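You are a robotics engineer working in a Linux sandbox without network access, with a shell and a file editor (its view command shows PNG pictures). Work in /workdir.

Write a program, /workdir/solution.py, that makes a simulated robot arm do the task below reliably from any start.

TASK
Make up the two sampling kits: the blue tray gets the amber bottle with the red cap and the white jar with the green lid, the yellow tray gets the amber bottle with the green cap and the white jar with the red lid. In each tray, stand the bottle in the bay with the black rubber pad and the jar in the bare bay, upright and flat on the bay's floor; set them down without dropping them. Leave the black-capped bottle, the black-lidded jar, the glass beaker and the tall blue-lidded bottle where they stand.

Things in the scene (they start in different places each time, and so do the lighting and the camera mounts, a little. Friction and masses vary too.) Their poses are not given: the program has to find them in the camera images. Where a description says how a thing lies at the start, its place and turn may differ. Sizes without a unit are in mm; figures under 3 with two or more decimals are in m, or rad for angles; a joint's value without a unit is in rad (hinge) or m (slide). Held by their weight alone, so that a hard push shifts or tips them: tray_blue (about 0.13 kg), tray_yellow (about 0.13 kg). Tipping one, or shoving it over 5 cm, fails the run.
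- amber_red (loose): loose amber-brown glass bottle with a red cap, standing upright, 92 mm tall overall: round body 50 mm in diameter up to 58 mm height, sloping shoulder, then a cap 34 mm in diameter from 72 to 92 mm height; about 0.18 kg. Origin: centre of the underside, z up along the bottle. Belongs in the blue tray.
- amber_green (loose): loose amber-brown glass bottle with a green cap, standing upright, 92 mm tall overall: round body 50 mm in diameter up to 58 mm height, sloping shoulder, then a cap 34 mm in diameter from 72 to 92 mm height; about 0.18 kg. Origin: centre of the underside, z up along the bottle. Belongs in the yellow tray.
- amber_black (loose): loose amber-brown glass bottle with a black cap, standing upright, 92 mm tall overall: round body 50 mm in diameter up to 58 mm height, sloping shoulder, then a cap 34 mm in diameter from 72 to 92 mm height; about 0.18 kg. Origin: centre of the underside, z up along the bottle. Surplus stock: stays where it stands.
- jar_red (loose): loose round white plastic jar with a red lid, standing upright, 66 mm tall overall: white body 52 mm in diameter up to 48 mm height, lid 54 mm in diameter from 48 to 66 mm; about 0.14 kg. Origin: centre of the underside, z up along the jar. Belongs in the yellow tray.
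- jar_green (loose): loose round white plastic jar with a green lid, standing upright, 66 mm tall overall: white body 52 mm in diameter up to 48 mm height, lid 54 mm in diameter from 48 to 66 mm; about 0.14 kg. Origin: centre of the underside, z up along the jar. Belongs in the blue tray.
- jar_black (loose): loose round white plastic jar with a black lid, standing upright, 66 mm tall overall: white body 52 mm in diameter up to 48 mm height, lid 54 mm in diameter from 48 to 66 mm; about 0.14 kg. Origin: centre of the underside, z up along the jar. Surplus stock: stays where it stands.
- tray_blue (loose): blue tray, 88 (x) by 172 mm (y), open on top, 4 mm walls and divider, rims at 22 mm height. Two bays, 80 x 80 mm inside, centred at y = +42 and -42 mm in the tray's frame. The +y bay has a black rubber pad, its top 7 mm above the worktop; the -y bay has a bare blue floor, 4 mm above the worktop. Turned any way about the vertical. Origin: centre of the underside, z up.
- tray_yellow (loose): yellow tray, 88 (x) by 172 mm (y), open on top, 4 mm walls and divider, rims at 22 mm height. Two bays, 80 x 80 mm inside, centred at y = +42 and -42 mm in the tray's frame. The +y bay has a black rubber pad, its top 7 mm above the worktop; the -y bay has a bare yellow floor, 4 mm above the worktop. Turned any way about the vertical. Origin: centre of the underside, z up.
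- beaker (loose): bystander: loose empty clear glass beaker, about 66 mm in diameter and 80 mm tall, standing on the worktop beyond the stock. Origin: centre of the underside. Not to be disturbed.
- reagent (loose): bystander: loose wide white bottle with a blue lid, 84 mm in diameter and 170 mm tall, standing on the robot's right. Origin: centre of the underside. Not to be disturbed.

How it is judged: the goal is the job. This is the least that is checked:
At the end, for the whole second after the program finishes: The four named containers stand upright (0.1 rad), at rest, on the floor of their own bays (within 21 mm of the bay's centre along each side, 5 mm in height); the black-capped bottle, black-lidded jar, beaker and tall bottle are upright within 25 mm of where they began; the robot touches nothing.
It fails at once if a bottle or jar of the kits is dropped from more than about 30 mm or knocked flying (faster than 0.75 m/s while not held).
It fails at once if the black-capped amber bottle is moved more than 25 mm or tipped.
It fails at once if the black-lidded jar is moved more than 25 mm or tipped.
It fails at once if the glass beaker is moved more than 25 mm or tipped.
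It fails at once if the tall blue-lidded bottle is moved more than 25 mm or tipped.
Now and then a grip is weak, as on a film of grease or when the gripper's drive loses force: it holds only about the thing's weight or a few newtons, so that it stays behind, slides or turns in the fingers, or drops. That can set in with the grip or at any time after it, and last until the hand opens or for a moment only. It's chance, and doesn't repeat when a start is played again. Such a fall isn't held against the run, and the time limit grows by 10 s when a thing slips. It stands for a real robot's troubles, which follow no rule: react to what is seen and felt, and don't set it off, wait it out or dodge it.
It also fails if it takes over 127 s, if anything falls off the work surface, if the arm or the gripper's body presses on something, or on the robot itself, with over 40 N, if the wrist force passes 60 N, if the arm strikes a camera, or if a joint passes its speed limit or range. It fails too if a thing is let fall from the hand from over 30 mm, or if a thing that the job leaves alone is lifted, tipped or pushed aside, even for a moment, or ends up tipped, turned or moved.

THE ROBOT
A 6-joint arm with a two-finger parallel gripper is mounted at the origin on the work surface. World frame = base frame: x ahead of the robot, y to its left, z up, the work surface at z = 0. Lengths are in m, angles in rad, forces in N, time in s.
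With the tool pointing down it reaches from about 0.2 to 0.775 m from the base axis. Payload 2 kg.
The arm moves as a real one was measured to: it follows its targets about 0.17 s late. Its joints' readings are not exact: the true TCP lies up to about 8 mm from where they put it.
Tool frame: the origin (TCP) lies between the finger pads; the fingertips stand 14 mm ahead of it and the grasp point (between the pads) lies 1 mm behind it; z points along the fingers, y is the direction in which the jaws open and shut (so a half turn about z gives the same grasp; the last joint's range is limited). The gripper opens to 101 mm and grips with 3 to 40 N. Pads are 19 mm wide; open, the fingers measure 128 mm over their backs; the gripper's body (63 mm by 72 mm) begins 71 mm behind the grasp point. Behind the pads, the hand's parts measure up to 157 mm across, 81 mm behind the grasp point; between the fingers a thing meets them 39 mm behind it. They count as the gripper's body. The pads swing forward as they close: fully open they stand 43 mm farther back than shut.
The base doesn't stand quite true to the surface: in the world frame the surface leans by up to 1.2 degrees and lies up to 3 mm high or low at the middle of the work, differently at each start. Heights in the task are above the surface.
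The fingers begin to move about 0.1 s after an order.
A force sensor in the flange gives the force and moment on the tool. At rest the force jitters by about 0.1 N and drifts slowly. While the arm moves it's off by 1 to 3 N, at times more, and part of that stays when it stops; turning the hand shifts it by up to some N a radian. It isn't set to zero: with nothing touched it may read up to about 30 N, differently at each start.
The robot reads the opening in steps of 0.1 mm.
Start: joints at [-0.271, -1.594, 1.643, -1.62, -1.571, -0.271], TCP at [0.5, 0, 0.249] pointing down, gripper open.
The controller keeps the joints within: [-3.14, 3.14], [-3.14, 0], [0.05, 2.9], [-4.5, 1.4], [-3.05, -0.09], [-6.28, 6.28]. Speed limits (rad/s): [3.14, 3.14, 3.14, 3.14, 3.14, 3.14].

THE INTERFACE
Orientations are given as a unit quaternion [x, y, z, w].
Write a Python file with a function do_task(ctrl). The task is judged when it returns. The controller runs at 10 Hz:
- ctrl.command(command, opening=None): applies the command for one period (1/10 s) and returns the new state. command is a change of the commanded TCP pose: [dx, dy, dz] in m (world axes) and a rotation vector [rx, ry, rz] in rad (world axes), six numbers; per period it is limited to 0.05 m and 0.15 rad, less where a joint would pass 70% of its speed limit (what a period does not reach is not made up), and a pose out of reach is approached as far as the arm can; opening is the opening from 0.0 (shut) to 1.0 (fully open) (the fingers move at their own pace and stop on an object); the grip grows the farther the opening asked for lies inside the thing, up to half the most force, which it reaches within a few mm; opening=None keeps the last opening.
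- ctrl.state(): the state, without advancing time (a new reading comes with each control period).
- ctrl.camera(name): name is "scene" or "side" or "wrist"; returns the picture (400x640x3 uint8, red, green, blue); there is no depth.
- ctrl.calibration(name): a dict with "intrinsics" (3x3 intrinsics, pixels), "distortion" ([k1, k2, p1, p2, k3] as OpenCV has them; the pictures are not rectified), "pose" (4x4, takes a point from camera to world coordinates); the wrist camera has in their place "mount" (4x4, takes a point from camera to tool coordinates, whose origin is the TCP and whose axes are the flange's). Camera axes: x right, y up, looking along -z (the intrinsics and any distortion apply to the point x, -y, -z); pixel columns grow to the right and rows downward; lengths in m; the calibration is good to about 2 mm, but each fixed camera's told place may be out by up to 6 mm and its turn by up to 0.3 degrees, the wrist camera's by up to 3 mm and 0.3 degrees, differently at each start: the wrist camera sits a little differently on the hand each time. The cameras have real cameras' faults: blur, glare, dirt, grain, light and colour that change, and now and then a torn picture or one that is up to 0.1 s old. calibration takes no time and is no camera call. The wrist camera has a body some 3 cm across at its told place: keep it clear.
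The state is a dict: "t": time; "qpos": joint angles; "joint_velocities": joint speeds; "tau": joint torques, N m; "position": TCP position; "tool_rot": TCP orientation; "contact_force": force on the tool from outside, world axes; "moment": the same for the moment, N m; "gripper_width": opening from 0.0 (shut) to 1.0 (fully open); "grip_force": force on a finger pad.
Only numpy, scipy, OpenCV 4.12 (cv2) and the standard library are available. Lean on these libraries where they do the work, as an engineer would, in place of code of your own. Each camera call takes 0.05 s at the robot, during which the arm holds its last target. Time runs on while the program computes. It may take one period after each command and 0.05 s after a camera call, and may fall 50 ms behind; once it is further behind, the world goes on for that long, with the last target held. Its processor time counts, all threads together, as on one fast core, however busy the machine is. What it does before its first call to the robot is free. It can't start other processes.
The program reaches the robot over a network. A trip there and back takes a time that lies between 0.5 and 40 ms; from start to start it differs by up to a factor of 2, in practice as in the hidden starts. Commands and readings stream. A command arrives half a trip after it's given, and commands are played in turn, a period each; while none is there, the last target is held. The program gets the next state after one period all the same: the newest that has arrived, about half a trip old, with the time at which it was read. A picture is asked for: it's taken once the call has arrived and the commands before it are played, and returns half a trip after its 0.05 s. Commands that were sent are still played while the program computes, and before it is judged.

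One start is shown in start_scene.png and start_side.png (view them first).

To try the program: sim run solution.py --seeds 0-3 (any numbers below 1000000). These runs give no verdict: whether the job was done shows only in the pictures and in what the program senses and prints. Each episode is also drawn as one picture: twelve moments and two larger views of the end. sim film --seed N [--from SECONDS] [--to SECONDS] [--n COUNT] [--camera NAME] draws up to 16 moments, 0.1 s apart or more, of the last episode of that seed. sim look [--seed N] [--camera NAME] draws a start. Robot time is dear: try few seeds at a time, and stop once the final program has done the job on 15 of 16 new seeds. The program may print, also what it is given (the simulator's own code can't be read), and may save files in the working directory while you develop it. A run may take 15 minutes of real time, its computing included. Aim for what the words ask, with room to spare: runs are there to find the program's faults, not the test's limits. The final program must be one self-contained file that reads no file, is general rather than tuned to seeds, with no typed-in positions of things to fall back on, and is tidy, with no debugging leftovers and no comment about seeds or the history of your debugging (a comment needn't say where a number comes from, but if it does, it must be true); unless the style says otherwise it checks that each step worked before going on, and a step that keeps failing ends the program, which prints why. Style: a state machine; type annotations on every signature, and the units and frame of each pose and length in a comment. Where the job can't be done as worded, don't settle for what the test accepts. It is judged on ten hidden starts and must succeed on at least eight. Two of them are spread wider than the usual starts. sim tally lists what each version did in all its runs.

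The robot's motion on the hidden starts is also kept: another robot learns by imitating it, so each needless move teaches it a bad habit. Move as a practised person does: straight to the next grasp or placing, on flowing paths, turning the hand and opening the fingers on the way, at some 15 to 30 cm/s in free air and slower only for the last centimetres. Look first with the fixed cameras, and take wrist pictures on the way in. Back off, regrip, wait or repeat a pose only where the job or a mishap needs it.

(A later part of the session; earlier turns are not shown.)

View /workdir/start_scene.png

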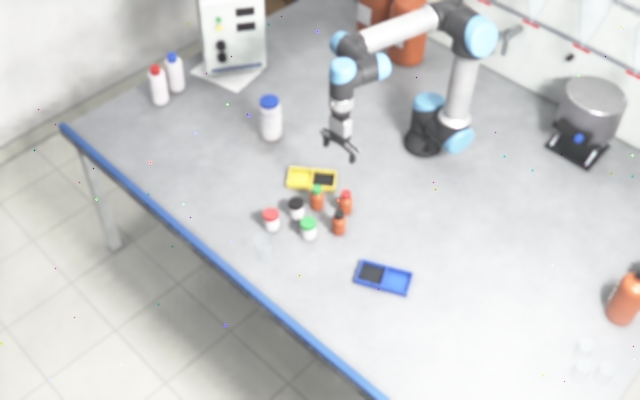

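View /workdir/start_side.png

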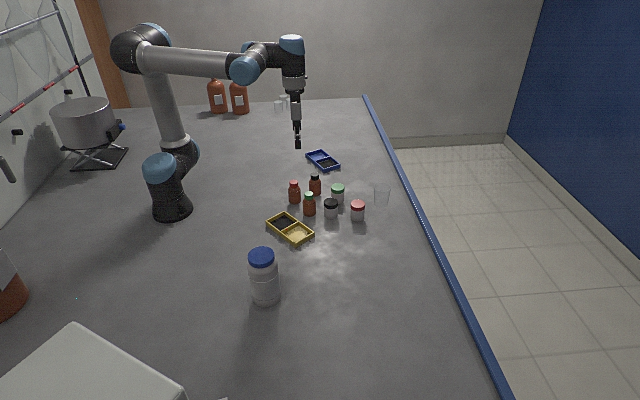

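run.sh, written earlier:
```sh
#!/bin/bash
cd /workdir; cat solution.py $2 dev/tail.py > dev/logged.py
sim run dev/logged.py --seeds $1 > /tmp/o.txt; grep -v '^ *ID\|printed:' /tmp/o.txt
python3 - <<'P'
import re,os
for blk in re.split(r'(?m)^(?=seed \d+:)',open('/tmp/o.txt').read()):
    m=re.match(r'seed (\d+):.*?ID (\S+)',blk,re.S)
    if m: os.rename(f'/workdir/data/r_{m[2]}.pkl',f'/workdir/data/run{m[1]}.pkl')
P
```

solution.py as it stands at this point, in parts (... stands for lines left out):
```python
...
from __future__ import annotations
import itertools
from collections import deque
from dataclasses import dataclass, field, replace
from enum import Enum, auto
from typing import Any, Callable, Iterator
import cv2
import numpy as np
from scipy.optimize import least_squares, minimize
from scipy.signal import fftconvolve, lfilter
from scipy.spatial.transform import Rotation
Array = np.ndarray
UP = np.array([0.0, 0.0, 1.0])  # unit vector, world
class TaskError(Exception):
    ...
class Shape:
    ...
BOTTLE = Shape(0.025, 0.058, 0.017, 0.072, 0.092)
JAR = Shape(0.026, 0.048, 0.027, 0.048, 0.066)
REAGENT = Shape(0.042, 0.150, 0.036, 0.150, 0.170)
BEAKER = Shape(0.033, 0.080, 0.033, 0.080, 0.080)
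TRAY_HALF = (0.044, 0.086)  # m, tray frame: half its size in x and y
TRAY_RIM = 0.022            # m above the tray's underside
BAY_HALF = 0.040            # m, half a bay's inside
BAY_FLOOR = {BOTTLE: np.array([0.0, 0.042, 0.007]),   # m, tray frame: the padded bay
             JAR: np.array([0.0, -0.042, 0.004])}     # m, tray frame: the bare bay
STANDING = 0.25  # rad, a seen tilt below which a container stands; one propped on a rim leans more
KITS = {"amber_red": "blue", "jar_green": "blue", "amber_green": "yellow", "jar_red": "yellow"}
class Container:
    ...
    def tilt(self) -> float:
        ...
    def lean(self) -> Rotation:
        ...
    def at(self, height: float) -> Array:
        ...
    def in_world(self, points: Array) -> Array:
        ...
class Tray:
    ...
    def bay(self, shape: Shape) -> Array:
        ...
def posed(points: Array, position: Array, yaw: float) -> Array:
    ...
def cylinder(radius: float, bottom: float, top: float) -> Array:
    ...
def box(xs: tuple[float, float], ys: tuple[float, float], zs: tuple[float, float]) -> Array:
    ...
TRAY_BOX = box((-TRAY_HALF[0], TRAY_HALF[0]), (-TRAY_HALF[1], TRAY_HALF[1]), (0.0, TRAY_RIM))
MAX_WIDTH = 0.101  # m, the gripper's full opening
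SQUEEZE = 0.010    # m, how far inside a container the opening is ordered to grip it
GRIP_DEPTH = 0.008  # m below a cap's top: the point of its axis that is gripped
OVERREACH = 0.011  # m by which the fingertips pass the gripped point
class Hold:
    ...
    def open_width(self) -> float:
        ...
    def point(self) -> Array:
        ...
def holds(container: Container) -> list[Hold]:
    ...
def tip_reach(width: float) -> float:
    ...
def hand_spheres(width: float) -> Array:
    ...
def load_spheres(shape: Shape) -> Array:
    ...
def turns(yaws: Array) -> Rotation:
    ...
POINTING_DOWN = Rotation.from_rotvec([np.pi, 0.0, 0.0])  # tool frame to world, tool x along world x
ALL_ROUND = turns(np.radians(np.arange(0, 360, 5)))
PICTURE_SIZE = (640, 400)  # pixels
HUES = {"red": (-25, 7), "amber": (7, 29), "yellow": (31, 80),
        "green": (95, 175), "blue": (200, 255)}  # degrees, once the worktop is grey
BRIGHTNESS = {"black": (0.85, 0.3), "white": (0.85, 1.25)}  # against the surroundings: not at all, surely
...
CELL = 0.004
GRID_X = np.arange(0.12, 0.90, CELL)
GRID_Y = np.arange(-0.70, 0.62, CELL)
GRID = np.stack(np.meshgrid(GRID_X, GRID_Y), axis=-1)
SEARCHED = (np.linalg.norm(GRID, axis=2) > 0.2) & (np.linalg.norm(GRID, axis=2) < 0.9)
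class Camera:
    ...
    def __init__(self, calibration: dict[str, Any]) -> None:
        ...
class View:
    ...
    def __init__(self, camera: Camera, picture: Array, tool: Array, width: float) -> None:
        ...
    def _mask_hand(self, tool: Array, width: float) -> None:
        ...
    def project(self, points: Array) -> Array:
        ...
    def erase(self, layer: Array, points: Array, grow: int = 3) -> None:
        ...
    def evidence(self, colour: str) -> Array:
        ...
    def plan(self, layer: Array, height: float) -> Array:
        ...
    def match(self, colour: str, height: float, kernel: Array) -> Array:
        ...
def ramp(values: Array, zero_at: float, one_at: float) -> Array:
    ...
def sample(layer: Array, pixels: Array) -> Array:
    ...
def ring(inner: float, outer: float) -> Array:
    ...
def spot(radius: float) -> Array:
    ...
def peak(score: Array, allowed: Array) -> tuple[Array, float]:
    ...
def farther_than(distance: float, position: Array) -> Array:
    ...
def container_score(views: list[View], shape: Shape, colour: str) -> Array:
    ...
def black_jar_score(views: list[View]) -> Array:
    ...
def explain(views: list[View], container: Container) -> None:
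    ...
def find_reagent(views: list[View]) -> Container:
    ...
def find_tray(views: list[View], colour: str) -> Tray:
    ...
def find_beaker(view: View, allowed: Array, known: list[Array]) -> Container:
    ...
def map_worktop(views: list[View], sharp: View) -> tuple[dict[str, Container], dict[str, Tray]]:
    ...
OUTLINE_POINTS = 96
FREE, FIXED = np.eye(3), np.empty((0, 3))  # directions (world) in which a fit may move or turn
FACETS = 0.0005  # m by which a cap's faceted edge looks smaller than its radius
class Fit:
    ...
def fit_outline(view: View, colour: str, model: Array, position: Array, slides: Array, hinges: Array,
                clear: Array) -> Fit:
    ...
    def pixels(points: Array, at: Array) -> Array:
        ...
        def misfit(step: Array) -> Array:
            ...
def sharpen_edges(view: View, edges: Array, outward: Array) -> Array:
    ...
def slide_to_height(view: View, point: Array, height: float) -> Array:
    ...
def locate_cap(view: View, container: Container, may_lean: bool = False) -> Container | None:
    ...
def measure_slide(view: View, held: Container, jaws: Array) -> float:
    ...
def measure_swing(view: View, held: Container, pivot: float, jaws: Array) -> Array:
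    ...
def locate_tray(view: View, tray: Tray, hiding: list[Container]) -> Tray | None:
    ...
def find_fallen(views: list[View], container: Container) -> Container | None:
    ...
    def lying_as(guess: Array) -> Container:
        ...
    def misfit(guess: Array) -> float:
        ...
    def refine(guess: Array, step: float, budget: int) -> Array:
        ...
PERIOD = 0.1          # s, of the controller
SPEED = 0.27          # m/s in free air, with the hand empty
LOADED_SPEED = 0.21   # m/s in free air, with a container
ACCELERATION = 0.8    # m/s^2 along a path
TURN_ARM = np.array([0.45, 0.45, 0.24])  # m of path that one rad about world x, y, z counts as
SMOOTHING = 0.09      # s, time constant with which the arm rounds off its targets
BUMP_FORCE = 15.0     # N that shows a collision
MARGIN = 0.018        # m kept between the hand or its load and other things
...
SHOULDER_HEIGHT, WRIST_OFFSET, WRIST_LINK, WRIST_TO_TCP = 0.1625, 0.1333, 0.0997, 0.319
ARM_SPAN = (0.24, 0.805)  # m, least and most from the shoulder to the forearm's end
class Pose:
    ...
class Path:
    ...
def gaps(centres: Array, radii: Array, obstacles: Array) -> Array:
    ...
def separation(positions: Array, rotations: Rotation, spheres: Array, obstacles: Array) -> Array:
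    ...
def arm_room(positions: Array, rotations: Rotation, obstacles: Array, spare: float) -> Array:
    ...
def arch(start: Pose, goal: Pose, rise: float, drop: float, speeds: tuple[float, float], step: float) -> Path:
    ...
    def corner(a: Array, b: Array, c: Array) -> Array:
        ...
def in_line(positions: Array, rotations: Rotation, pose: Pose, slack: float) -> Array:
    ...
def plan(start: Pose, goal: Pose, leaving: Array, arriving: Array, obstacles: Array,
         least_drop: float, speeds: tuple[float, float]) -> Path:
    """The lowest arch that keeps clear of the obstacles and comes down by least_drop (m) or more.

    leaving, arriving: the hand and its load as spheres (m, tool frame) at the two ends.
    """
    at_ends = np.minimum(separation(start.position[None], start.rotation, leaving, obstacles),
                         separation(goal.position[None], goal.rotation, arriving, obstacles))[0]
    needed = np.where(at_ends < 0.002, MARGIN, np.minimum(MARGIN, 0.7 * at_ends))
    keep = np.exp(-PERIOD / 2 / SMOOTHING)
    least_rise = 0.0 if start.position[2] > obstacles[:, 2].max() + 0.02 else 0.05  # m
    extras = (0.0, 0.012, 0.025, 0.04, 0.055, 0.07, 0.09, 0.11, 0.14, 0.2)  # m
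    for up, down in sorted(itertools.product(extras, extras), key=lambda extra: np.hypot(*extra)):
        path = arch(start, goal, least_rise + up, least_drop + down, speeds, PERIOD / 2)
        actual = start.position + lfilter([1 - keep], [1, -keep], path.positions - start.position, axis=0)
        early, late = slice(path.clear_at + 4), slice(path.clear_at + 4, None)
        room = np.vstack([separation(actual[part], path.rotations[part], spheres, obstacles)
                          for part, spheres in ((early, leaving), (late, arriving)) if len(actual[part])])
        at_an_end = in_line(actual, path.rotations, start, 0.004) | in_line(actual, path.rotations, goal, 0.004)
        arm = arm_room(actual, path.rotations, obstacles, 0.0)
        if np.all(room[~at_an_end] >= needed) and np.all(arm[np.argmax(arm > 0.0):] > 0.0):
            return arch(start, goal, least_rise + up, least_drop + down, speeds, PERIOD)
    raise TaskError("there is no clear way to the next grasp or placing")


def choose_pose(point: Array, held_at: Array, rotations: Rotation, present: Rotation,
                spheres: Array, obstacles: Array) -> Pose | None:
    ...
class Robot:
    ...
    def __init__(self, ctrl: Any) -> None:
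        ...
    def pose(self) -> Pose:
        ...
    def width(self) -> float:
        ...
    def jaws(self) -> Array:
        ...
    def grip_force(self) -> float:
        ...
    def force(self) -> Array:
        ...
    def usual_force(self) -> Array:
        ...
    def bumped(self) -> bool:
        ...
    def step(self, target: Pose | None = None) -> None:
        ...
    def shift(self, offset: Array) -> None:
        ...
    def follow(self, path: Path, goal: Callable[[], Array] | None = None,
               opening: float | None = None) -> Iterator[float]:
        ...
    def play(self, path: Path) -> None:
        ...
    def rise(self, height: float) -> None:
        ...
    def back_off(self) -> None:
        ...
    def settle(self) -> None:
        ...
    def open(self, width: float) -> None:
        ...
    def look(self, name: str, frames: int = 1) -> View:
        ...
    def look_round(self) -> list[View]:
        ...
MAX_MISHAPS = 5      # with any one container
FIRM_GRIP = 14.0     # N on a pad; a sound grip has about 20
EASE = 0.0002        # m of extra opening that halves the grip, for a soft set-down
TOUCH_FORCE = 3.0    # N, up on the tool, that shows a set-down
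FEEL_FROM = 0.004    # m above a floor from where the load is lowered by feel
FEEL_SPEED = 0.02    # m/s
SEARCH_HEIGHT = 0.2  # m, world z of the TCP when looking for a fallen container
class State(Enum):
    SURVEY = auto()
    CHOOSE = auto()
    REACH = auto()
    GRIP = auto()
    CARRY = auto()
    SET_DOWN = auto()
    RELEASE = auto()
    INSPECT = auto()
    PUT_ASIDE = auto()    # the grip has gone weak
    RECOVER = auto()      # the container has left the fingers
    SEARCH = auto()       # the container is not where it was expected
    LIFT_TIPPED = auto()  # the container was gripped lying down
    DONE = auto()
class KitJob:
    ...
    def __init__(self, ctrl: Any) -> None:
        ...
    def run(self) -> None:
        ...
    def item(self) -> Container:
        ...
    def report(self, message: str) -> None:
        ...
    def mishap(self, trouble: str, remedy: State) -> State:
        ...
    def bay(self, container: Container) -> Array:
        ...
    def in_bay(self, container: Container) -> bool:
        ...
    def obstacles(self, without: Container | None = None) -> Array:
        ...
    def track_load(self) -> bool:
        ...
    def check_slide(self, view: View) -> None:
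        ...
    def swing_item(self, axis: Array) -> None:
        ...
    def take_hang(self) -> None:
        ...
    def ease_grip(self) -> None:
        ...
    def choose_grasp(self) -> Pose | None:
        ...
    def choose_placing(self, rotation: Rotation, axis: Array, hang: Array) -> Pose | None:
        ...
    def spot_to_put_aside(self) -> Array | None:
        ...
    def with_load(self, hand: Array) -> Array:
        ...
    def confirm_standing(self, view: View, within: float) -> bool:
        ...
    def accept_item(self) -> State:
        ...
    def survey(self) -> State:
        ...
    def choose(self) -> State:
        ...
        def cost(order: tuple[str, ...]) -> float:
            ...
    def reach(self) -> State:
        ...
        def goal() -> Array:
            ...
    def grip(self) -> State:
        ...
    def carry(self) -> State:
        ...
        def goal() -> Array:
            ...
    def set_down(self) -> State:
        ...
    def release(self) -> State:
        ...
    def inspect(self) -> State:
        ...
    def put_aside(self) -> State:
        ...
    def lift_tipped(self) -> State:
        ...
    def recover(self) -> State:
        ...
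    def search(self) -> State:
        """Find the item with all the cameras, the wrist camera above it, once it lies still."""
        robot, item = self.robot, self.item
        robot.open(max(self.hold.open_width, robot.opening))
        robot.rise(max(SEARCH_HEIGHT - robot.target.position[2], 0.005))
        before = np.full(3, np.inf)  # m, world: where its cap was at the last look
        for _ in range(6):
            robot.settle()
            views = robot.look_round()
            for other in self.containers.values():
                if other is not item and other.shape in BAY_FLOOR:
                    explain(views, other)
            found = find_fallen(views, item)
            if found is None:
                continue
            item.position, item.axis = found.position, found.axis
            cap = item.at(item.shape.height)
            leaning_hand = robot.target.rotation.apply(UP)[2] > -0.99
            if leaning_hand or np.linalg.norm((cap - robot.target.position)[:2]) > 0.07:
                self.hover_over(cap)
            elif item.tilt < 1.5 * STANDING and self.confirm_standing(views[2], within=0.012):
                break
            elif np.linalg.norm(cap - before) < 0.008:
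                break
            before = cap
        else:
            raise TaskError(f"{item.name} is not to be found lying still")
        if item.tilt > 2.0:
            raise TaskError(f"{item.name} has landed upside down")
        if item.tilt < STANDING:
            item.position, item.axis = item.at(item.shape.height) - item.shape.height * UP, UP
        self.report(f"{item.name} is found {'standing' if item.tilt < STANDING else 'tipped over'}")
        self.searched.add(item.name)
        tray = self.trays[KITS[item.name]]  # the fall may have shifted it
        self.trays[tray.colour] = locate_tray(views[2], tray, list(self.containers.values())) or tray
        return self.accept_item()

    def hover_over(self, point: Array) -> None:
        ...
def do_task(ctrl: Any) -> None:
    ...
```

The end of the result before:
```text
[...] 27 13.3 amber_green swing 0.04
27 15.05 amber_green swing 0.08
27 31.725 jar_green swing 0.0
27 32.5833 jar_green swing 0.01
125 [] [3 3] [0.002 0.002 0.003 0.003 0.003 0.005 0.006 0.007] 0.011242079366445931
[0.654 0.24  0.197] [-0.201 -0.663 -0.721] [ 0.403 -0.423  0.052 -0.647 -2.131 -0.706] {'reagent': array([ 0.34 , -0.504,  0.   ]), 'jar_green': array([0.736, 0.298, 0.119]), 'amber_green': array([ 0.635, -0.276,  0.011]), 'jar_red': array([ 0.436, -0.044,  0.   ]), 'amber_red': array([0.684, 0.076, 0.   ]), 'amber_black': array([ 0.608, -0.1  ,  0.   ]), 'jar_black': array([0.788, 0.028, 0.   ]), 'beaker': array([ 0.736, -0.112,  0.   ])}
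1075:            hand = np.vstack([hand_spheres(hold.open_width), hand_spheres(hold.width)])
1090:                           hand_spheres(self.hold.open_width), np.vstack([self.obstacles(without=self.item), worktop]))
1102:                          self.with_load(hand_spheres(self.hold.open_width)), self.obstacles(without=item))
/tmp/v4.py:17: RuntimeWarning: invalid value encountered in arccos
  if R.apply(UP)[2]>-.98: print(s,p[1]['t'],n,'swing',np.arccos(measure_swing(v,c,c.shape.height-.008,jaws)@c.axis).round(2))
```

```bash
cd /workdir; python3 - <<'E'
s=open('solution.py').read()
def rep(a,b):
    global s
    assert s.count(a)==1,(s.count(a),a)
    s=s.replace(a,b)
rep('''        arm = arm_room(actual, path.rotations, obstacles, 0.0)
        if np.all(room[~at_an_end] >= needed) and np.all(arm[np.argmax(arm > 0.0):] > 0.0):''','''        if np.all(room[~at_an_end] >= needed) and arm_room(actual, path.rotations, obstacles, 0.0).min() > 0.0:''')
rep("            leaning_hand = robot.target.rotation.apply(UP)[2] > -0.99\n            if leaning_hand or np","            if np")
rep('''        robot.rise(max(SEARCH_HEIGHT - robot.target.position[2], 0.005))
''','''        if robot.target.rotation.apply(UP)[2] < -0.99:  # the hand points straight down
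            robot.rise(max(SEARCH_HEIGHT - robot.target.position[2], 0.005))
        else:
            self.hover_over(item.at(item.shape.height))
''')
open('solution.py','w').write(s)
E
wc -l solution.py; dev/run.sh 25-28 dev/drop.py
```

```text
1413 solution.py
seed 25: ran (45.57 s, 1.42 s of it while the program computed)
  peaks (forces smoothed over 0.04 s; joint_speed as a share of its limit): {'wrist_N': 13.39, 'joint_speed': 0.22}
    INJECT 3.95 amber_red [ 0.548 -0.202  0.056]
      4.4 s  amber_red: it slipped out of the fingers
      8.9 s  amber_red is found tipped over
     18.8 s  amber_red stands in the blue tray
    INJECT 23.5083 jar_red [0.521 0.075 0.058]
     23.9 s  jar_red: it slipped out of the fingers
     29.5 s  jar_red stands in the yellow tray
     35.8 s  jar_green stands in the blue tray
     42.7 s  amber_green stands in the yellow tray
     44.1 s  both kits are made up
seed 26: ran (42.29 s, 2.53 s of it while the program computed)
  peaks (forces smoothed over 0.04 s; joint_speed as a share of its limit): {'wrist_N': 17.67, 'joint_speed': 0.32}
    INJECT 4.4 amber_green [ 0.523 -0.182  0.092]
      4.9 s  amber_green: it slipped out of the fingers
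      8.3 s  amber_green is found tipped over
      8.3 s  amber_green: there is no room to move it yet
    INJECT 11.9167 jar_green [ 0.535 -0.052  0.054]
     12.3 s  jar_green: it slipped out of the fingers
     15.9 s  jar_green is found tipped over
     19.4 s  jar_green: it slipped out of the fingers
     22.4 s  jar_green is found tipped over
     29.3 s  jar_green stands in the blue tray
     35.3 s  jar_red: it came down on something
     36.7 s  jar_red: it came down on something
     37.9 s  jar_red: it came down on something
     39.4 s  jar_red: it came down on something
     40.7 s  jar_red: it came down on something
     40.8 s  jar_red: it slipped out of the fingers
    Stopped: jar_red keeps failing; last, it slipped out of the fingers
seed 27: ran (61.03 s, 2.77 s of it while the program computed)
  peaks (forces smoothed over 0.04 s; joint_speed as a share of its limit): {'wrist_N': 23.28, 'joint_speed': 0.32}
    INJECT 4.0417 amber_green [ 0.623 -0.076  0.116]
      4.4 s  amber_green: it slipped out of the fingers
      8.3 s  amber_green is found tipped over
     18.2 s  amber_green: it does not stand as it was set down
     21.4 s  amber_green is found tipped over
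     27.4 s  amber_green stands in the yellow tray
    INJECT 30.8083 jar_green [ 0.531 -0.017  0.039]
     31.2 s  jar_green: it slipped out of the fingers
     35.4 s  jar_green is found tipped over
     45.9 s  jar_green stands in the blue tray
     52.0 s  amber_red stands in the blue tray
     58.1 s  jar_red stands in the yellow tray
     59.5 s  both kits are made up
seed 28: ran (36.76 s, 1.14 s of it while the program computed)
  peaks (forces smoothed over 0.04 s; joint_speed as a share of its limit): {'wrist_N': 16.01, 'joint_speed': 0.23}
    INJECT 3.9083 jar_green [ 0.443 -0.097  0.052]
      4.3 s  jar_green: it slipped out of the fingers
      9.5 s  jar_green stands in the blue tray
    INJECT 13.525 jar_red [0.672 0.071 0.051]
     13.9 s  jar_red: it slipped out of the fingers
     17.5 s  jar_red is found standing
     22.5 s  jar_red stands in the yellow tray
     27.6 s  amber_green stands in the yellow tray
     33.9 s  amber_red stands in the blue tray
     35.3 s  both kits are made up
seed 25 drawn, picture: /workdir/pics/film_71_25.png
seed 26 drawn, picture: /workdir/pics/film_71_26.png
seed 27 drawn, picture: /workdir/pics/film_71_27.png
seed 28 drawn, picture: /workdir/pics/film_71_28.png
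4 run
```

```bash
cd /workdir && wc -l solution.py && grep -n "^def \|^class " solution.py | awk -F'[ (:]' '{print $3}' | sort | uniq -d; sed -n 1,480p solution.py
```

```bash
cd /workdir && sed -n 480,950p solution.py
```

```bash
cd /workdir && sed -n 950,1420p solution.py
```

```text
1413 solution.py
"""Make up two sampling kits: stand a bottle and a jar in the bays of each tray.

The fixed cameras map the worktop; the wrist camera corrects each grasp and each
placing on the way in; the force sensor ends each set-down.

Units and frames, unless a comment says otherwise: lengths in m, angles in rad,
forces in N, times in s; positions and rotations in the world (base) frame.
The tool frame has its origin at the TCP, z along the fingers, y along the jaws.
"""
from __future__ import annotations

import itertools
from collections import deque
from dataclasses import dataclass, field, replace
from enum import Enum, auto
from typing import Any, Callable, Iterator

import cv2
import numpy as np
from scipy.optimize import least_squares, minimize
from scipy.signal import fftconvolve, lfilter
from scipy.spatial.transform import Rotation

Array = np.ndarray
UP = np.array([0.0, 0.0, 1.0])  # unit vector, world


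class TaskError(Exception):
    """The job cannot go on; the message says why."""


# ------------------------------------------------------------------ the things

@dataclass(frozen=True)
class Shape:
    """A round container. Lengths in m; heights from its underside."""
    radius: float
    body_top: float
    cap_radius: float
    cap_base: float
    height: float


BOTTLE = Shape(0.025, 0.058, 0.017, 0.072, 0.092)
JAR = Shape(0.026, 0.048, 0.027, 0.048, 0.066)
REAGENT = Shape(0.042, 0.150, 0.036, 0.150, 0.170)
BEAKER = Shape(0.033, 0.080, 0.033, 0.080, 0.080)

TRAY_HALF = (0.044, 0.086)  # m, tray frame: half its size in x and y
TRAY_RIM = 0.022            # m above the tray's underside
BAY_HALF = 0.040            # m, half a bay's inside
BAY_FLOOR = {BOTTLE: np.array([0.0, 0.042, 0.007]),   # m, tray frame: the padded bay
             JAR: np.array([0.0, -0.042, 0.004])}     # m, tray frame: the bare bay
STANDING = 0.25  # rad, a seen tilt below which a container stands; one propped on a rim leans more
KITS = {"amber_red": "blue", "jar_green": "blue", "amber_green": "yellow", "jar_red": "yellow"}


@dataclass
class Container:
    name: str
    shape: Shape
    colour: str      # of its cap
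    position: Array  # m, world: centre of its underside
    axis: Array = field(default_factory=UP.copy)  # unit vector, world: from its underside to its cap

    @property
    def tilt(self) -> float:
        """Its angle from upright (rad)."""
        return float(np.arccos(np.clip(self.axis[2], -1.0, 1.0)))

    @property
    def lean(self) -> Rotation:
        """The least rotation (world) that takes it from upright to how it is."""
        hinge = np.cross(UP, self.axis)
        return Rotation.from_rotvec(hinge / (np.linalg.norm(hinge) + 1e-12) * self.tilt)

    def at(self, height: float) -> Array:
        """The point (m, world) on its axis at a height (m) from its underside."""
        return self.position + height * self.axis

    def in_world(self, points: Array) -> Array:
        """Points (m, its own frame) in the world."""
        return self.lean.apply(points) + self.position


@dataclass
class Tray:
    colour: str
    position: Array  # m, world: centre of its underside
    yaw: float       # rad about world z

    def bay(self, shape: Shape) -> Array:
        """Centre of the floor of the bay meant for this shape (m, world)."""
        return posed(BAY_FLOOR[shape], self.position, self.yaw)


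def posed(points: Array, position: Array, yaw: float) -> Array:
    """Points (m, a thing's frame) in the world, the thing being at position and yaw."""
    c, s = np.cos(yaw), np.sin(yaw)
    return points @ np.array([[c, s, 0.0], [-s, c, 0.0], [0.0, 0.0, 1.0]]) + position


def cylinder(radius: float, bottom: float, top: float) -> Array:
    """Points round both ends of a cylinder about z (m)."""
    a = np.linspace(0.0, 2 * np.pi, 32, endpoint=False)
    return np.vstack([np.c_[radius * np.cos(a), radius * np.sin(a), np.full(len(a), z)]
                      for z in (bottom, top)])


def box(xs: tuple[float, float], ys: tuple[float, float], zs: tuple[float, float]) -> Array:
    """Corners of a box (m)."""
    return np.array(list(itertools.product(xs, ys, zs)))


TRAY_BOX = box((-TRAY_HALF[0], TRAY_HALF[0]), (-TRAY_HALF[1], TRAY_HALF[1]), (0.0, TRAY_RIM))


# -------------------------------------------------------------------- the hand

MAX_WIDTH = 0.101  # m, the gripper's full opening
SQUEEZE = 0.010    # m, how far inside a container the opening is ordered to grip it
GRIP_DEPTH = 0.008  # m below a cap's top: the point of its axis that is gripped
OVERREACH = 0.011  # m by which the fingertips pass the gripped point


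@dataclass(frozen=True)
class Hold:
    """Where and how the fingers take a container."""
    height: float  # m above its underside: the gripped point of its axis
    width: float   # m, its diameter there
    gap: float     # m left on each side of it while the hand is open

    @property
    def open_width(self) -> float:
        """The opening (m) with which the fingers pass it."""
        return self.width + 2 * self.gap

    @property
    def point(self) -> Array:
        """The gripped point (m, tool frame)."""
        return np.array([0.0, 0.0, tip_reach(self.width) - OVERREACH])


def holds(container: Container) -> list[Hold]:
    """The ways to take a container, best first: by its cap, or a lying bottle by its body;
    with the hand well open, or barely if things stand close."""
    shape = container.shape
    places = [(shape.height - GRIP_DEPTH, 2 * shape.cap_radius)]
    if shape is BOTTLE and container.tilt > 1.2:
        places.append((0.040, 2 * shape.radius))
    return [Hold(height, width, gap) for gap in (0.012, 0.006) for height, width in places]


def tip_reach(width: float) -> float:
    """Tool z of the fingertips (m) at an opening (m): 55 mm links swing them back."""
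    sine = 0.059 + width / 0.110
    return 0.014 - 0.055 * (0.998 - np.sqrt(1.0 - sine ** 2))


def hand_spheres(width: float) -> Array:
    """The hand at an opening (m) as spheres: rows of x, y, z, radius (m, tool frame)."""
    tip, half = tip_reach(width), width / 2
    finger = [(half + 0.009, tip - 0.007, 0.010), (half + 0.009, tip - 0.022, 0.010),
              (half + 0.013, tip - 0.044, 0.018), (half / 2 + 0.015, -0.060, 0.020)]
    return np.array([(0.0, side * y, z, r) for side in (-1, 1) for y, z, r in finger]
                    + [(0.0, 0.0, z, 0.045) for z in (-0.100, -0.150, -0.200)]
                    + [(0.095, 0.012, -0.159, 0.028)])  # the wrist camera


def load_spheres(shape: Shape) -> Array:
    """A carried container as spheres: rows of x, y, z, radius (m, its own frame)."""
    edge = cylinder(shape.radius - 0.006, 0.007, 0.007)[:32:4]
    return np.vstack([np.insert(edge, 3, 0.008, axis=1), (0.0, 0.0, 0.035, shape.radius + 0.002)])


def turns(yaws: Array) -> Rotation:
    """Rotations about world z by each of the yaws (rad)."""
    return Rotation.from_rotvec(np.outer(yaws, UP))


POINTING_DOWN = Rotation.from_rotvec([np.pi, 0.0, 0.0])  # tool frame to world, tool x along world x
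ALL_ROUND = turns(np.radians(np.arange(0, 360, 5)))


# -------------------------------------------------------------------- pictures

PICTURE_SIZE = (640, 400)  # pixels
HUES = {"red": (-25, 7), "amber": (7, 29), "yellow": (31, 80),
        "green": (95, 175), "blue": (200, 255)}  # degrees, once the worktop is grey
BRIGHTNESS = {"black": (0.85, 0.3), "white": (0.85, 1.25)}  # against the surroundings: not at all, surely

# The searched part of the worktop, as a grid (m, world).
CELL = 0.004
GRID_X = np.arange(0.12, 0.90, CELL)
GRID_Y = np.arange(-0.70, 0.62, CELL)
GRID = np.stack(np.meshgrid(GRID_X, GRID_Y), axis=-1)
SEARCHED = (np.linalg.norm(GRID, axis=2) > 0.2) & (np.linalg.norm(GRID, axis=2) < 0.9)


class Camera:
    """A camera's calibration."""

    def __init__(self, calibration: dict[str, Any]) -> None:
        self.matrix = np.asarray(calibration["intrinsics"], float)
        self.maps = cv2.initUndistortRectifyMap(
            self.matrix, np.asarray(calibration["distortion"], float), None, self.matrix,
            PICTURE_SIZE, cv2.CV_16SC2)
        self.on_wrist = "mount" in calibration
        # 4x4 (m): OpenCV camera axes to the tool frame if on the wrist, else to the world.
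        self.pose = (np.asarray(calibration["mount" if self.on_wrist else "pose"])
                     @ np.diag([1.0, -1.0, -1.0, 1.0]))


class View:
    """An undistorted, white-balanced picture and where it was taken from."""

    def __init__(self, camera: Camera, picture: Array, tool: Array, width: float) -> None:
        """tool: 4x4 (m), tool frame to world; width: the gripper's opening (m)."""
        pose = tool @ camera.pose if camera.on_wrist else camera.pose
        self.on_wrist = camera.on_wrist
        self.eye = pose[:3, 3]  # m, world
        self.projection = camera.matrix @ np.linalg.inv(pose)[:3]
        image = cv2.remap(picture, *camera.maps, cv2.INTER_LINEAR, borderMode=cv2.BORDER_REPLICATE)
        image = cv2.GaussianBlur(image.astype(np.float32), (0, 0), 0.7)
        self.clear = np.ones(image.shape[:2], np.float32)  # 0 where the hand hides the worktop
        self._mask_hand(tool, width)
        if self.on_wrist:
            worktop = image[::8, ::8][self.clear[::8, ::8] > 0]
        else:
            spots = self.project(np.insert(GRID[SEARCHED][::41], 2, 0.0, axis=1))
            worktop = sample(image, spots[None])[0]
        greyest = worktop[np.argsort(np.ptp(worktop, axis=1) / (worktop.sum(axis=1) + 1))]
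        grey = np.median(greyest[:len(greyest) * 4 // 5], axis=0)
        self.image = cv2.transform(image, np.diag(1.0 / np.maximum(grey, 1.0)))
        hue, saturation, self.value = cv2.split(cv2.cvtColor(self.image, cv2.COLOR_RGB2HSV))
        self.hue = np.where(hue > 300, hue - 360, hue)
        self.saturation = saturation * self.value / (self.value + 0.15)
        self._evidence: dict[str, Array] = {}

    def _mask_hand(self, tool: Array, width: float) -> None:
        tip, half = tip_reach(width), width / 2
        parts = [box((-0.032, 0.032), (-0.036, 0.036), (-0.125, -0.096))]  # m, tool frame
        for side in (-1, 1):  # a finger, its inner link and its outer link
            parts += [box((-0.011, 0.011), (side * half, side * (half + 0.016)), (tip - 0.035, tip + 0.002)),
                      np.vstack([box((-0.008, 0.008), (side * half, side * (half + 0.02)), (tip - 0.045, tip - 0.033)),
                                 box((-0.008, 0.008), (side * 0.002, side * 0.02), (-0.090, -0.078))]),
                      np.vstack([box((-0.016, 0.016), (side * (half + 0.013), side * (half + 0.032)), (tip - 0.055, tip - 0.036)),
                                 box((-0.016, 0.016), (side * 0.015, side * 0.04), (-0.105, -0.090))])]
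        if not self.on_wrist:
            parts.append(cylinder(0.050, -0.400, -0.100))  # the wrist
            self.erase(self.clear, cylinder(0.090, 0.0, 0.200))  # the arm's base (m, world)
        for part in parts:
            self.erase(self.clear, part @ tool[:3, :3].T + tool[:3, 3], grow=3 if self.on_wrist else 7)

    def project(self, points: Array) -> Array:
        """Pixels of points (m, world)."""
        q = points @ self.projection[:, :3].T + self.projection[:, 3]
        return q[..., :2] / q[..., 2:]

    def erase(self, layer: Array, points: Array, grow: int = 3) -> None:
        """Zero a picture layer inside the outline of points (m, world); grow in pixels."""
        points = points[points @ self.projection[2, :3] + self.projection[2, 3] > 0.01]  # before the lens
        if len(points) < 3:
            return
        hull = cv2.convexHull(np.clip(self.project(points), -5000, 5000).round().astype(np.int32))
        cv2.fillConvexPoly(layer, hull, 0)
        cv2.polylines(layer, [hull], True, 0, grow)

    def evidence(self, colour: str) -> Array:
        """How surely (0 to 1) each pixel has a colour."""
        if colour not in self._evidence:
            if colour in BRIGHTNESS:
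                small = cv2.resize(cv2.convertScaleAbs(self.value, alpha=80), None,
                                   fx=1 / 8, fy=1 / 8, interpolation=cv2.INTER_AREA)
                around = cv2.resize(cv2.medianBlur(small, 23 if self.on_wrist else 11), PICTURE_SIZE)
                layer = (ramp(self.value * 80 / (around + np.float32(1)), *BRIGHTNESS[colour])
                         * ramp(self.saturation, 0.28, 0.16))
            else:
                low, high = HUES[colour]
                inside = np.minimum(self.hue - low, high - self.hue)
                layer = ramp(inside, -2.5, 2.5) * ramp(self.saturation, 0.08, 0.28)
            self._evidence[colour] = layer * self.clear
        return self._evidence[colour]

    def plan(self, layer: Array, height: float) -> Array:
        """A picture layer laid on the search grid at a height (m, world)."""
        to_world = np.array([[CELL, 0, GRID_X[0]], [0, CELL, GRID_Y[0]], [0, 0, height], [0, 0, 1]])
        return cv2.warpPerspective(layer, self.projection @ to_world, (len(GRID_X), len(GRID_Y)),
                                   flags=cv2.INTER_LINEAR | cv2.WARP_INVERSE_MAP)

    def match(self, colour: str, height: float, kernel: Array) -> Array:
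        """A kernel's response to a colour on the search grid at a height (m, world)."""
        return fftconvolve(self.plan(self.evidence(colour), height), kernel, mode="same")


def ramp(values: Array, zero_at: float, one_at: float) -> Array:
    return np.clip((values - zero_at) / (one_at - zero_at), 0.0, 1.0)


def sample(layer: Array, pixels: Array) -> Array:
    return cv2.remap(layer, pixels.astype(np.float32), None, cv2.INTER_LINEAR)


# --------------------------------------------------------- mapping the worktop

def ring(inner: float, outer: float) -> Array:
    """Grid kernel that averages between two radii (m)."""
    n = int(outer / CELL) + 1
    radius = np.hypot(*np.mgrid[-n:n + 1, -n:n + 1]) * CELL
    kernel = ramp(radius, outer + CELL / 2, outer - CELL / 2)
    if inner > 0:
        kernel *= ramp(radius, inner - CELL / 2, inner + CELL / 2)
    return (kernel / kernel.sum()).astype(np.float32)


def spot(radius: float) -> Array:
    """Grid kernel that answers to a disc of this radius (m) and less to a larger one."""
    disc, surround = ring(0.0, radius), ring(radius + 0.006, radius + 0.016)
    return np.pad(disc, (len(surround) - len(disc)) // 2) - 0.5 * surround


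def peak(score: Array, allowed: Array) -> tuple[Array, float]:
    """The best allowed grid cell (m, world, at z = 0) and its score."""
    _, best, _, (column, row) = cv2.minMaxLoc(score, allowed.astype(np.uint8))
    return np.append(GRID[row, column], 0.0), best


def farther_than(distance: float, position: Array) -> Array:
    """Grid mask of the cells more than a distance (m) from a position (m, world)."""
    return np.add.outer((GRID_Y - position[1]) ** 2, (GRID_X - position[0]) ** 2) > distance ** 2


def container_score(views: list[View], shape: Shape, colour: str) -> Array:
    """How well a standing container explains the views at each cell; up to 1 for each view."""
    if shape is JAR and colour == "black":
        return black_jar_score(views)
    total = np.zeros(SEARCHED.shape, np.float32)
    for view in views:
        cap = view.match(colour, shape.height - 0.008, spot(shape.cap_radius))
        amber = view.match("amber", shape.body_top / 2, ring(0.0, 0.022))
        if shape is BOTTLE:
            total += 0.3 * cap + 0.2 * amber + 0.6 * np.sqrt(np.maximum(cap * amber, 0.0))
        else:
            total += cap * (1.0 - 0.5 * amber)
    return total


def black_jar_score(views: list[View]) -> Array:
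    """Unlike a shadow, the black lid has a white body below it and lies at one place in all views."""
    scores = []
    for view in views:
        lid = view.match("black", JAR.height - 0.008, ring(0.0, JAR.cap_radius)).clip(0.0)
        white, black = (view.match(colour, 0.012, ring(0.0, 0.016)) for colour in ("white", "black"))
        scores.append(lid * (0.3 if view.on_wrist else 1.0 + white - 0.7 * black))
    return sum(scores) + sum(0.7 * np.sqrt(a * b) for a, b in itertools.combinations(scores, 2))


def explain(views: list[View], container: Container) -> None:
    """Remove a found container's colours from the views, so that it is not found twice."""
    shape = container.shape
    cap = container.in_world(cylinder(shape.cap_radius, shape.cap_base, shape.height))
    body = container.in_world(cylinder(shape.radius, 0.0, shape.body_top))
    for view in views:
        view.erase(view.evidence(container.colour), cap)
        if shape is BOTTLE:
            view.erase(view.evidence("amber"), body, grow=1)
            view.erase(view.evidence("black"), body, grow=1)


def find_reagent(views: list[View]) -> Container:
    """The tall bottle: blue at the height of its lid but, unlike a tray, not lower down."""
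    score = sum(view.match("blue", REAGENT.height - 0.008, spot(REAGENT.cap_radius))
                - view.match("blue", 0.060, ring(0.0, 0.030)) for view in views if not view.on_wrist)
    position, found = peak(score, SEARCHED)
    if found < 0.4:
        raise TaskError("the tall blue-lidded bottle is not to be seen")
    return Container("reagent", REAGENT, "blue", position)


def find_tray(views: list[View], colour: str) -> Tray:
    """Find the tray's colour, then match its outline and its pad there at every turn."""
    plans = [view.plan(view.evidence(colour), 0.016) for view in views]
    rough, _ = peak(sum(np.sqrt(cv2.blur(plan, (31, 31)).clip(0.0))
                        for plan, view in zip(plans, views) if not view.on_wrist), SEARCHED)
    half, slack = 26, 16  # cells: the template's half size, and how far it may shift
    centre = tuple((rough[:2] - (GRID_X[0], GRID_Y[0])) / CELL)
    size = (2 * (half + slack) + 1,) * 2
    coloured = cv2.getRectSubPix(sum(plans), size, centre)
    black = cv2.getRectSubPix(sum(view.plan(view.evidence("black"), 0.010) for view in views),
                              size, centre)
    y, x = np.mgrid[half:-half - 1:-1, half:-half - 1:-1] * CELL  # m; reversed, for convolving
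    yaws = np.radians(np.arange(0, 360, 6))[:, None, None]
    across, along = x * np.cos(yaws) + y * np.sin(yaws), y * np.cos(yaws) - x * np.sin(yaws)
    outside = np.maximum(abs(across) - TRAY_HALF[0], abs(along) - TRAY_HALF[1])  # m
    pad = np.maximum(abs(across), abs(along - BAY_FLOOR[BOTTLE][1])) < 0.034
    outline = np.select([pad, outside < 0.002, outside < 0.020], [-0.3, 1.0, -0.6])
    score = sum(fftconvolve(plan[None], template.astype(np.float32), mode="valid", axes=(1, 2))
                for plan, template in ((coloured, outline), (black, 0.7 * pad)))
    score /= np.count_nonzero(outside < 0, axis=(1, 2))[:, None, None]
    turn, row, column = np.unravel_index(np.argmax(score), score.shape)
    if score.max() < 0.5:
        raise TaskError(f"the {colour} tray is not to be seen")
    return Tray(colour, rough + np.array([column - slack, row - slack, 0]) * CELL, yaws[turn].item())


def find_beaker(view: View, allowed: Array, known: list[Array]) -> Container:
    """Clear glass shows only as a faint tint and thin lines: two walls and a rim.

    known: the corner points (m, world) of each other thing, whose edges are left out.
    """
    bare = (view.saturation < 0.15).astype(np.float32)
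    for points in known:
        view.erase(bare, points, grow=5)
    brightness = np.log(view.value + 0.08)
    bare *= cv2.morphologyEx(cv2.medianBlur(brightness, 3), cv2.MORPH_GRADIENT, np.ones((5, 5))) < 0.3
    lines = bare * (brightness - cv2.medianBlur(brightness, 5)).clip(-0.015, 0.015)
    tint = (view.image[..., 1] - view.image[..., 0]) / (view.value + 0.1)
    tint = bare * (tint - cv2.blur(tint * bare, (41, 41)) / (cv2.blur(bare, (41, 41)) + 0.01)).clip(-0.03, 0.03)

    sight = GRID - view.eye[:2]
    aside = (sight[..., ::-1] * (1, -1) / np.linalg.norm(sight, axis=2, keepdims=True) / CELL).astype(np.float32)
    cells = ((GRID - GRID[0, 0]) / CELL).astype(np.float32)
    walls = np.zeros((2, *SEARCHED.shape), np.float32)
    heights = np.linspace(0.008, 0.072, 9)  # m
    for height in heights:
        layer, radius = view.plan(lines, height), float(np.interp(height, (0.0, BEAKER.height), (0.027, 0.032)))
        walls += [sample(layer, cells + side * radius * aside) / len(heights) for side in (-1, 1)]
    rim = fftconvolve(view.plan(lines, BEAKER.height), ring(0.030, 0.034), mode="same")
    tinted = fftconvolve(view.plan(tint, BEAKER.height / 2), spot(BEAKER.radius), mode="same")
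    score = abs(walls[0] + walls[1]) - 0.4 * abs(walls[0] - walls[1]) + 2.0 * abs(rim) + 0.7 * tinted
    return Container("beaker", BEAKER, "clear", peak(score, allowed)[0])


def map_worktop(views: list[View], sharp: View) -> tuple[dict[str, Container], dict[str, Tray]]:
    """Find every thing; sharp is the view in which to look for the glass."""
    found = {"reagent": find_reagent(views)}
    explain(views, found["reagent"])
    trays = {colour: find_tray(views, colour) for colour in ("blue", "yellow")}
    for tray, view in itertools.product(trays.values(), views):
        view.erase(view.evidence("black"), posed(TRAY_BOX * (1, 1, 0.5), tray.position, tray.yaw), grow=1)
    free = SEARCHED.copy()
    for colour in ("green", "red", "black"):
        kinds = {f"amber_{colour}": BOTTLE, f"jar_{colour}": JAR}
        while kinds:  # the surer of the two first
            peaks = {name: peak(container_score(views, shape, colour), free) for name, shape in kinds.items()}
            name = "amber_black" if "amber_black" in kinds else max(peaks, key=lambda n: peaks[n][1])
            if peaks[name][1] < 0.3:
                raise TaskError(f"{name} is not to be seen")
            found[name] = Container(name, kinds.pop(name), colour, peaks[name][0])
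            explain(views, found[name])
            free &= farther_than(0.052, found[name].position)
        stock = np.median([c.position for c in found.values() if c.shape is not REAGENT], axis=0)
        if colour == "red":  # what is left is harder to see, and stands near the kits' containers
            free &= ~farther_than(0.42, stock)
    free &= GRID[..., 0] > stock[0]  # the beaker stands beyond the stock
    for thing in [*found.values(), *trays.values()]:
        free &= farther_than(0.06, thing.position)
    known = ([cylinder(c.shape.radius, 0.0, c.shape.height) + c.position for c in found.values()]
             + [posed(TRAY_BOX, tray.position, tray.yaw) for tray in trays.values()])
    found["beaker"] = find_beaker(sharp, free, known)
    return found, trays


# ------------------------------------------------ close looks with the wrist camera

OUTLINE_POINTS = 96
FREE, FIXED = np.eye(3), np.empty((0, 3))  # directions (world) in which a fit may move or turn
FACETS = 0.0005  # m by which a cap's faceted edge looks smaller than its radius


@dataclass
class Fit:
    position: Array   # m, world: the model's origin
    turn: Array       # rotation vector (rad, world) of the model about its origin
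    coverage: float   # the share of the whole outline that lies on an edge
    agreement: float  # the same share of the outline's unhidden part


def fit_outline(view: View, colour: str, model: Array, position: Array, slides: Array, hinges: Array,
                clear: Array) -> Fit:
```

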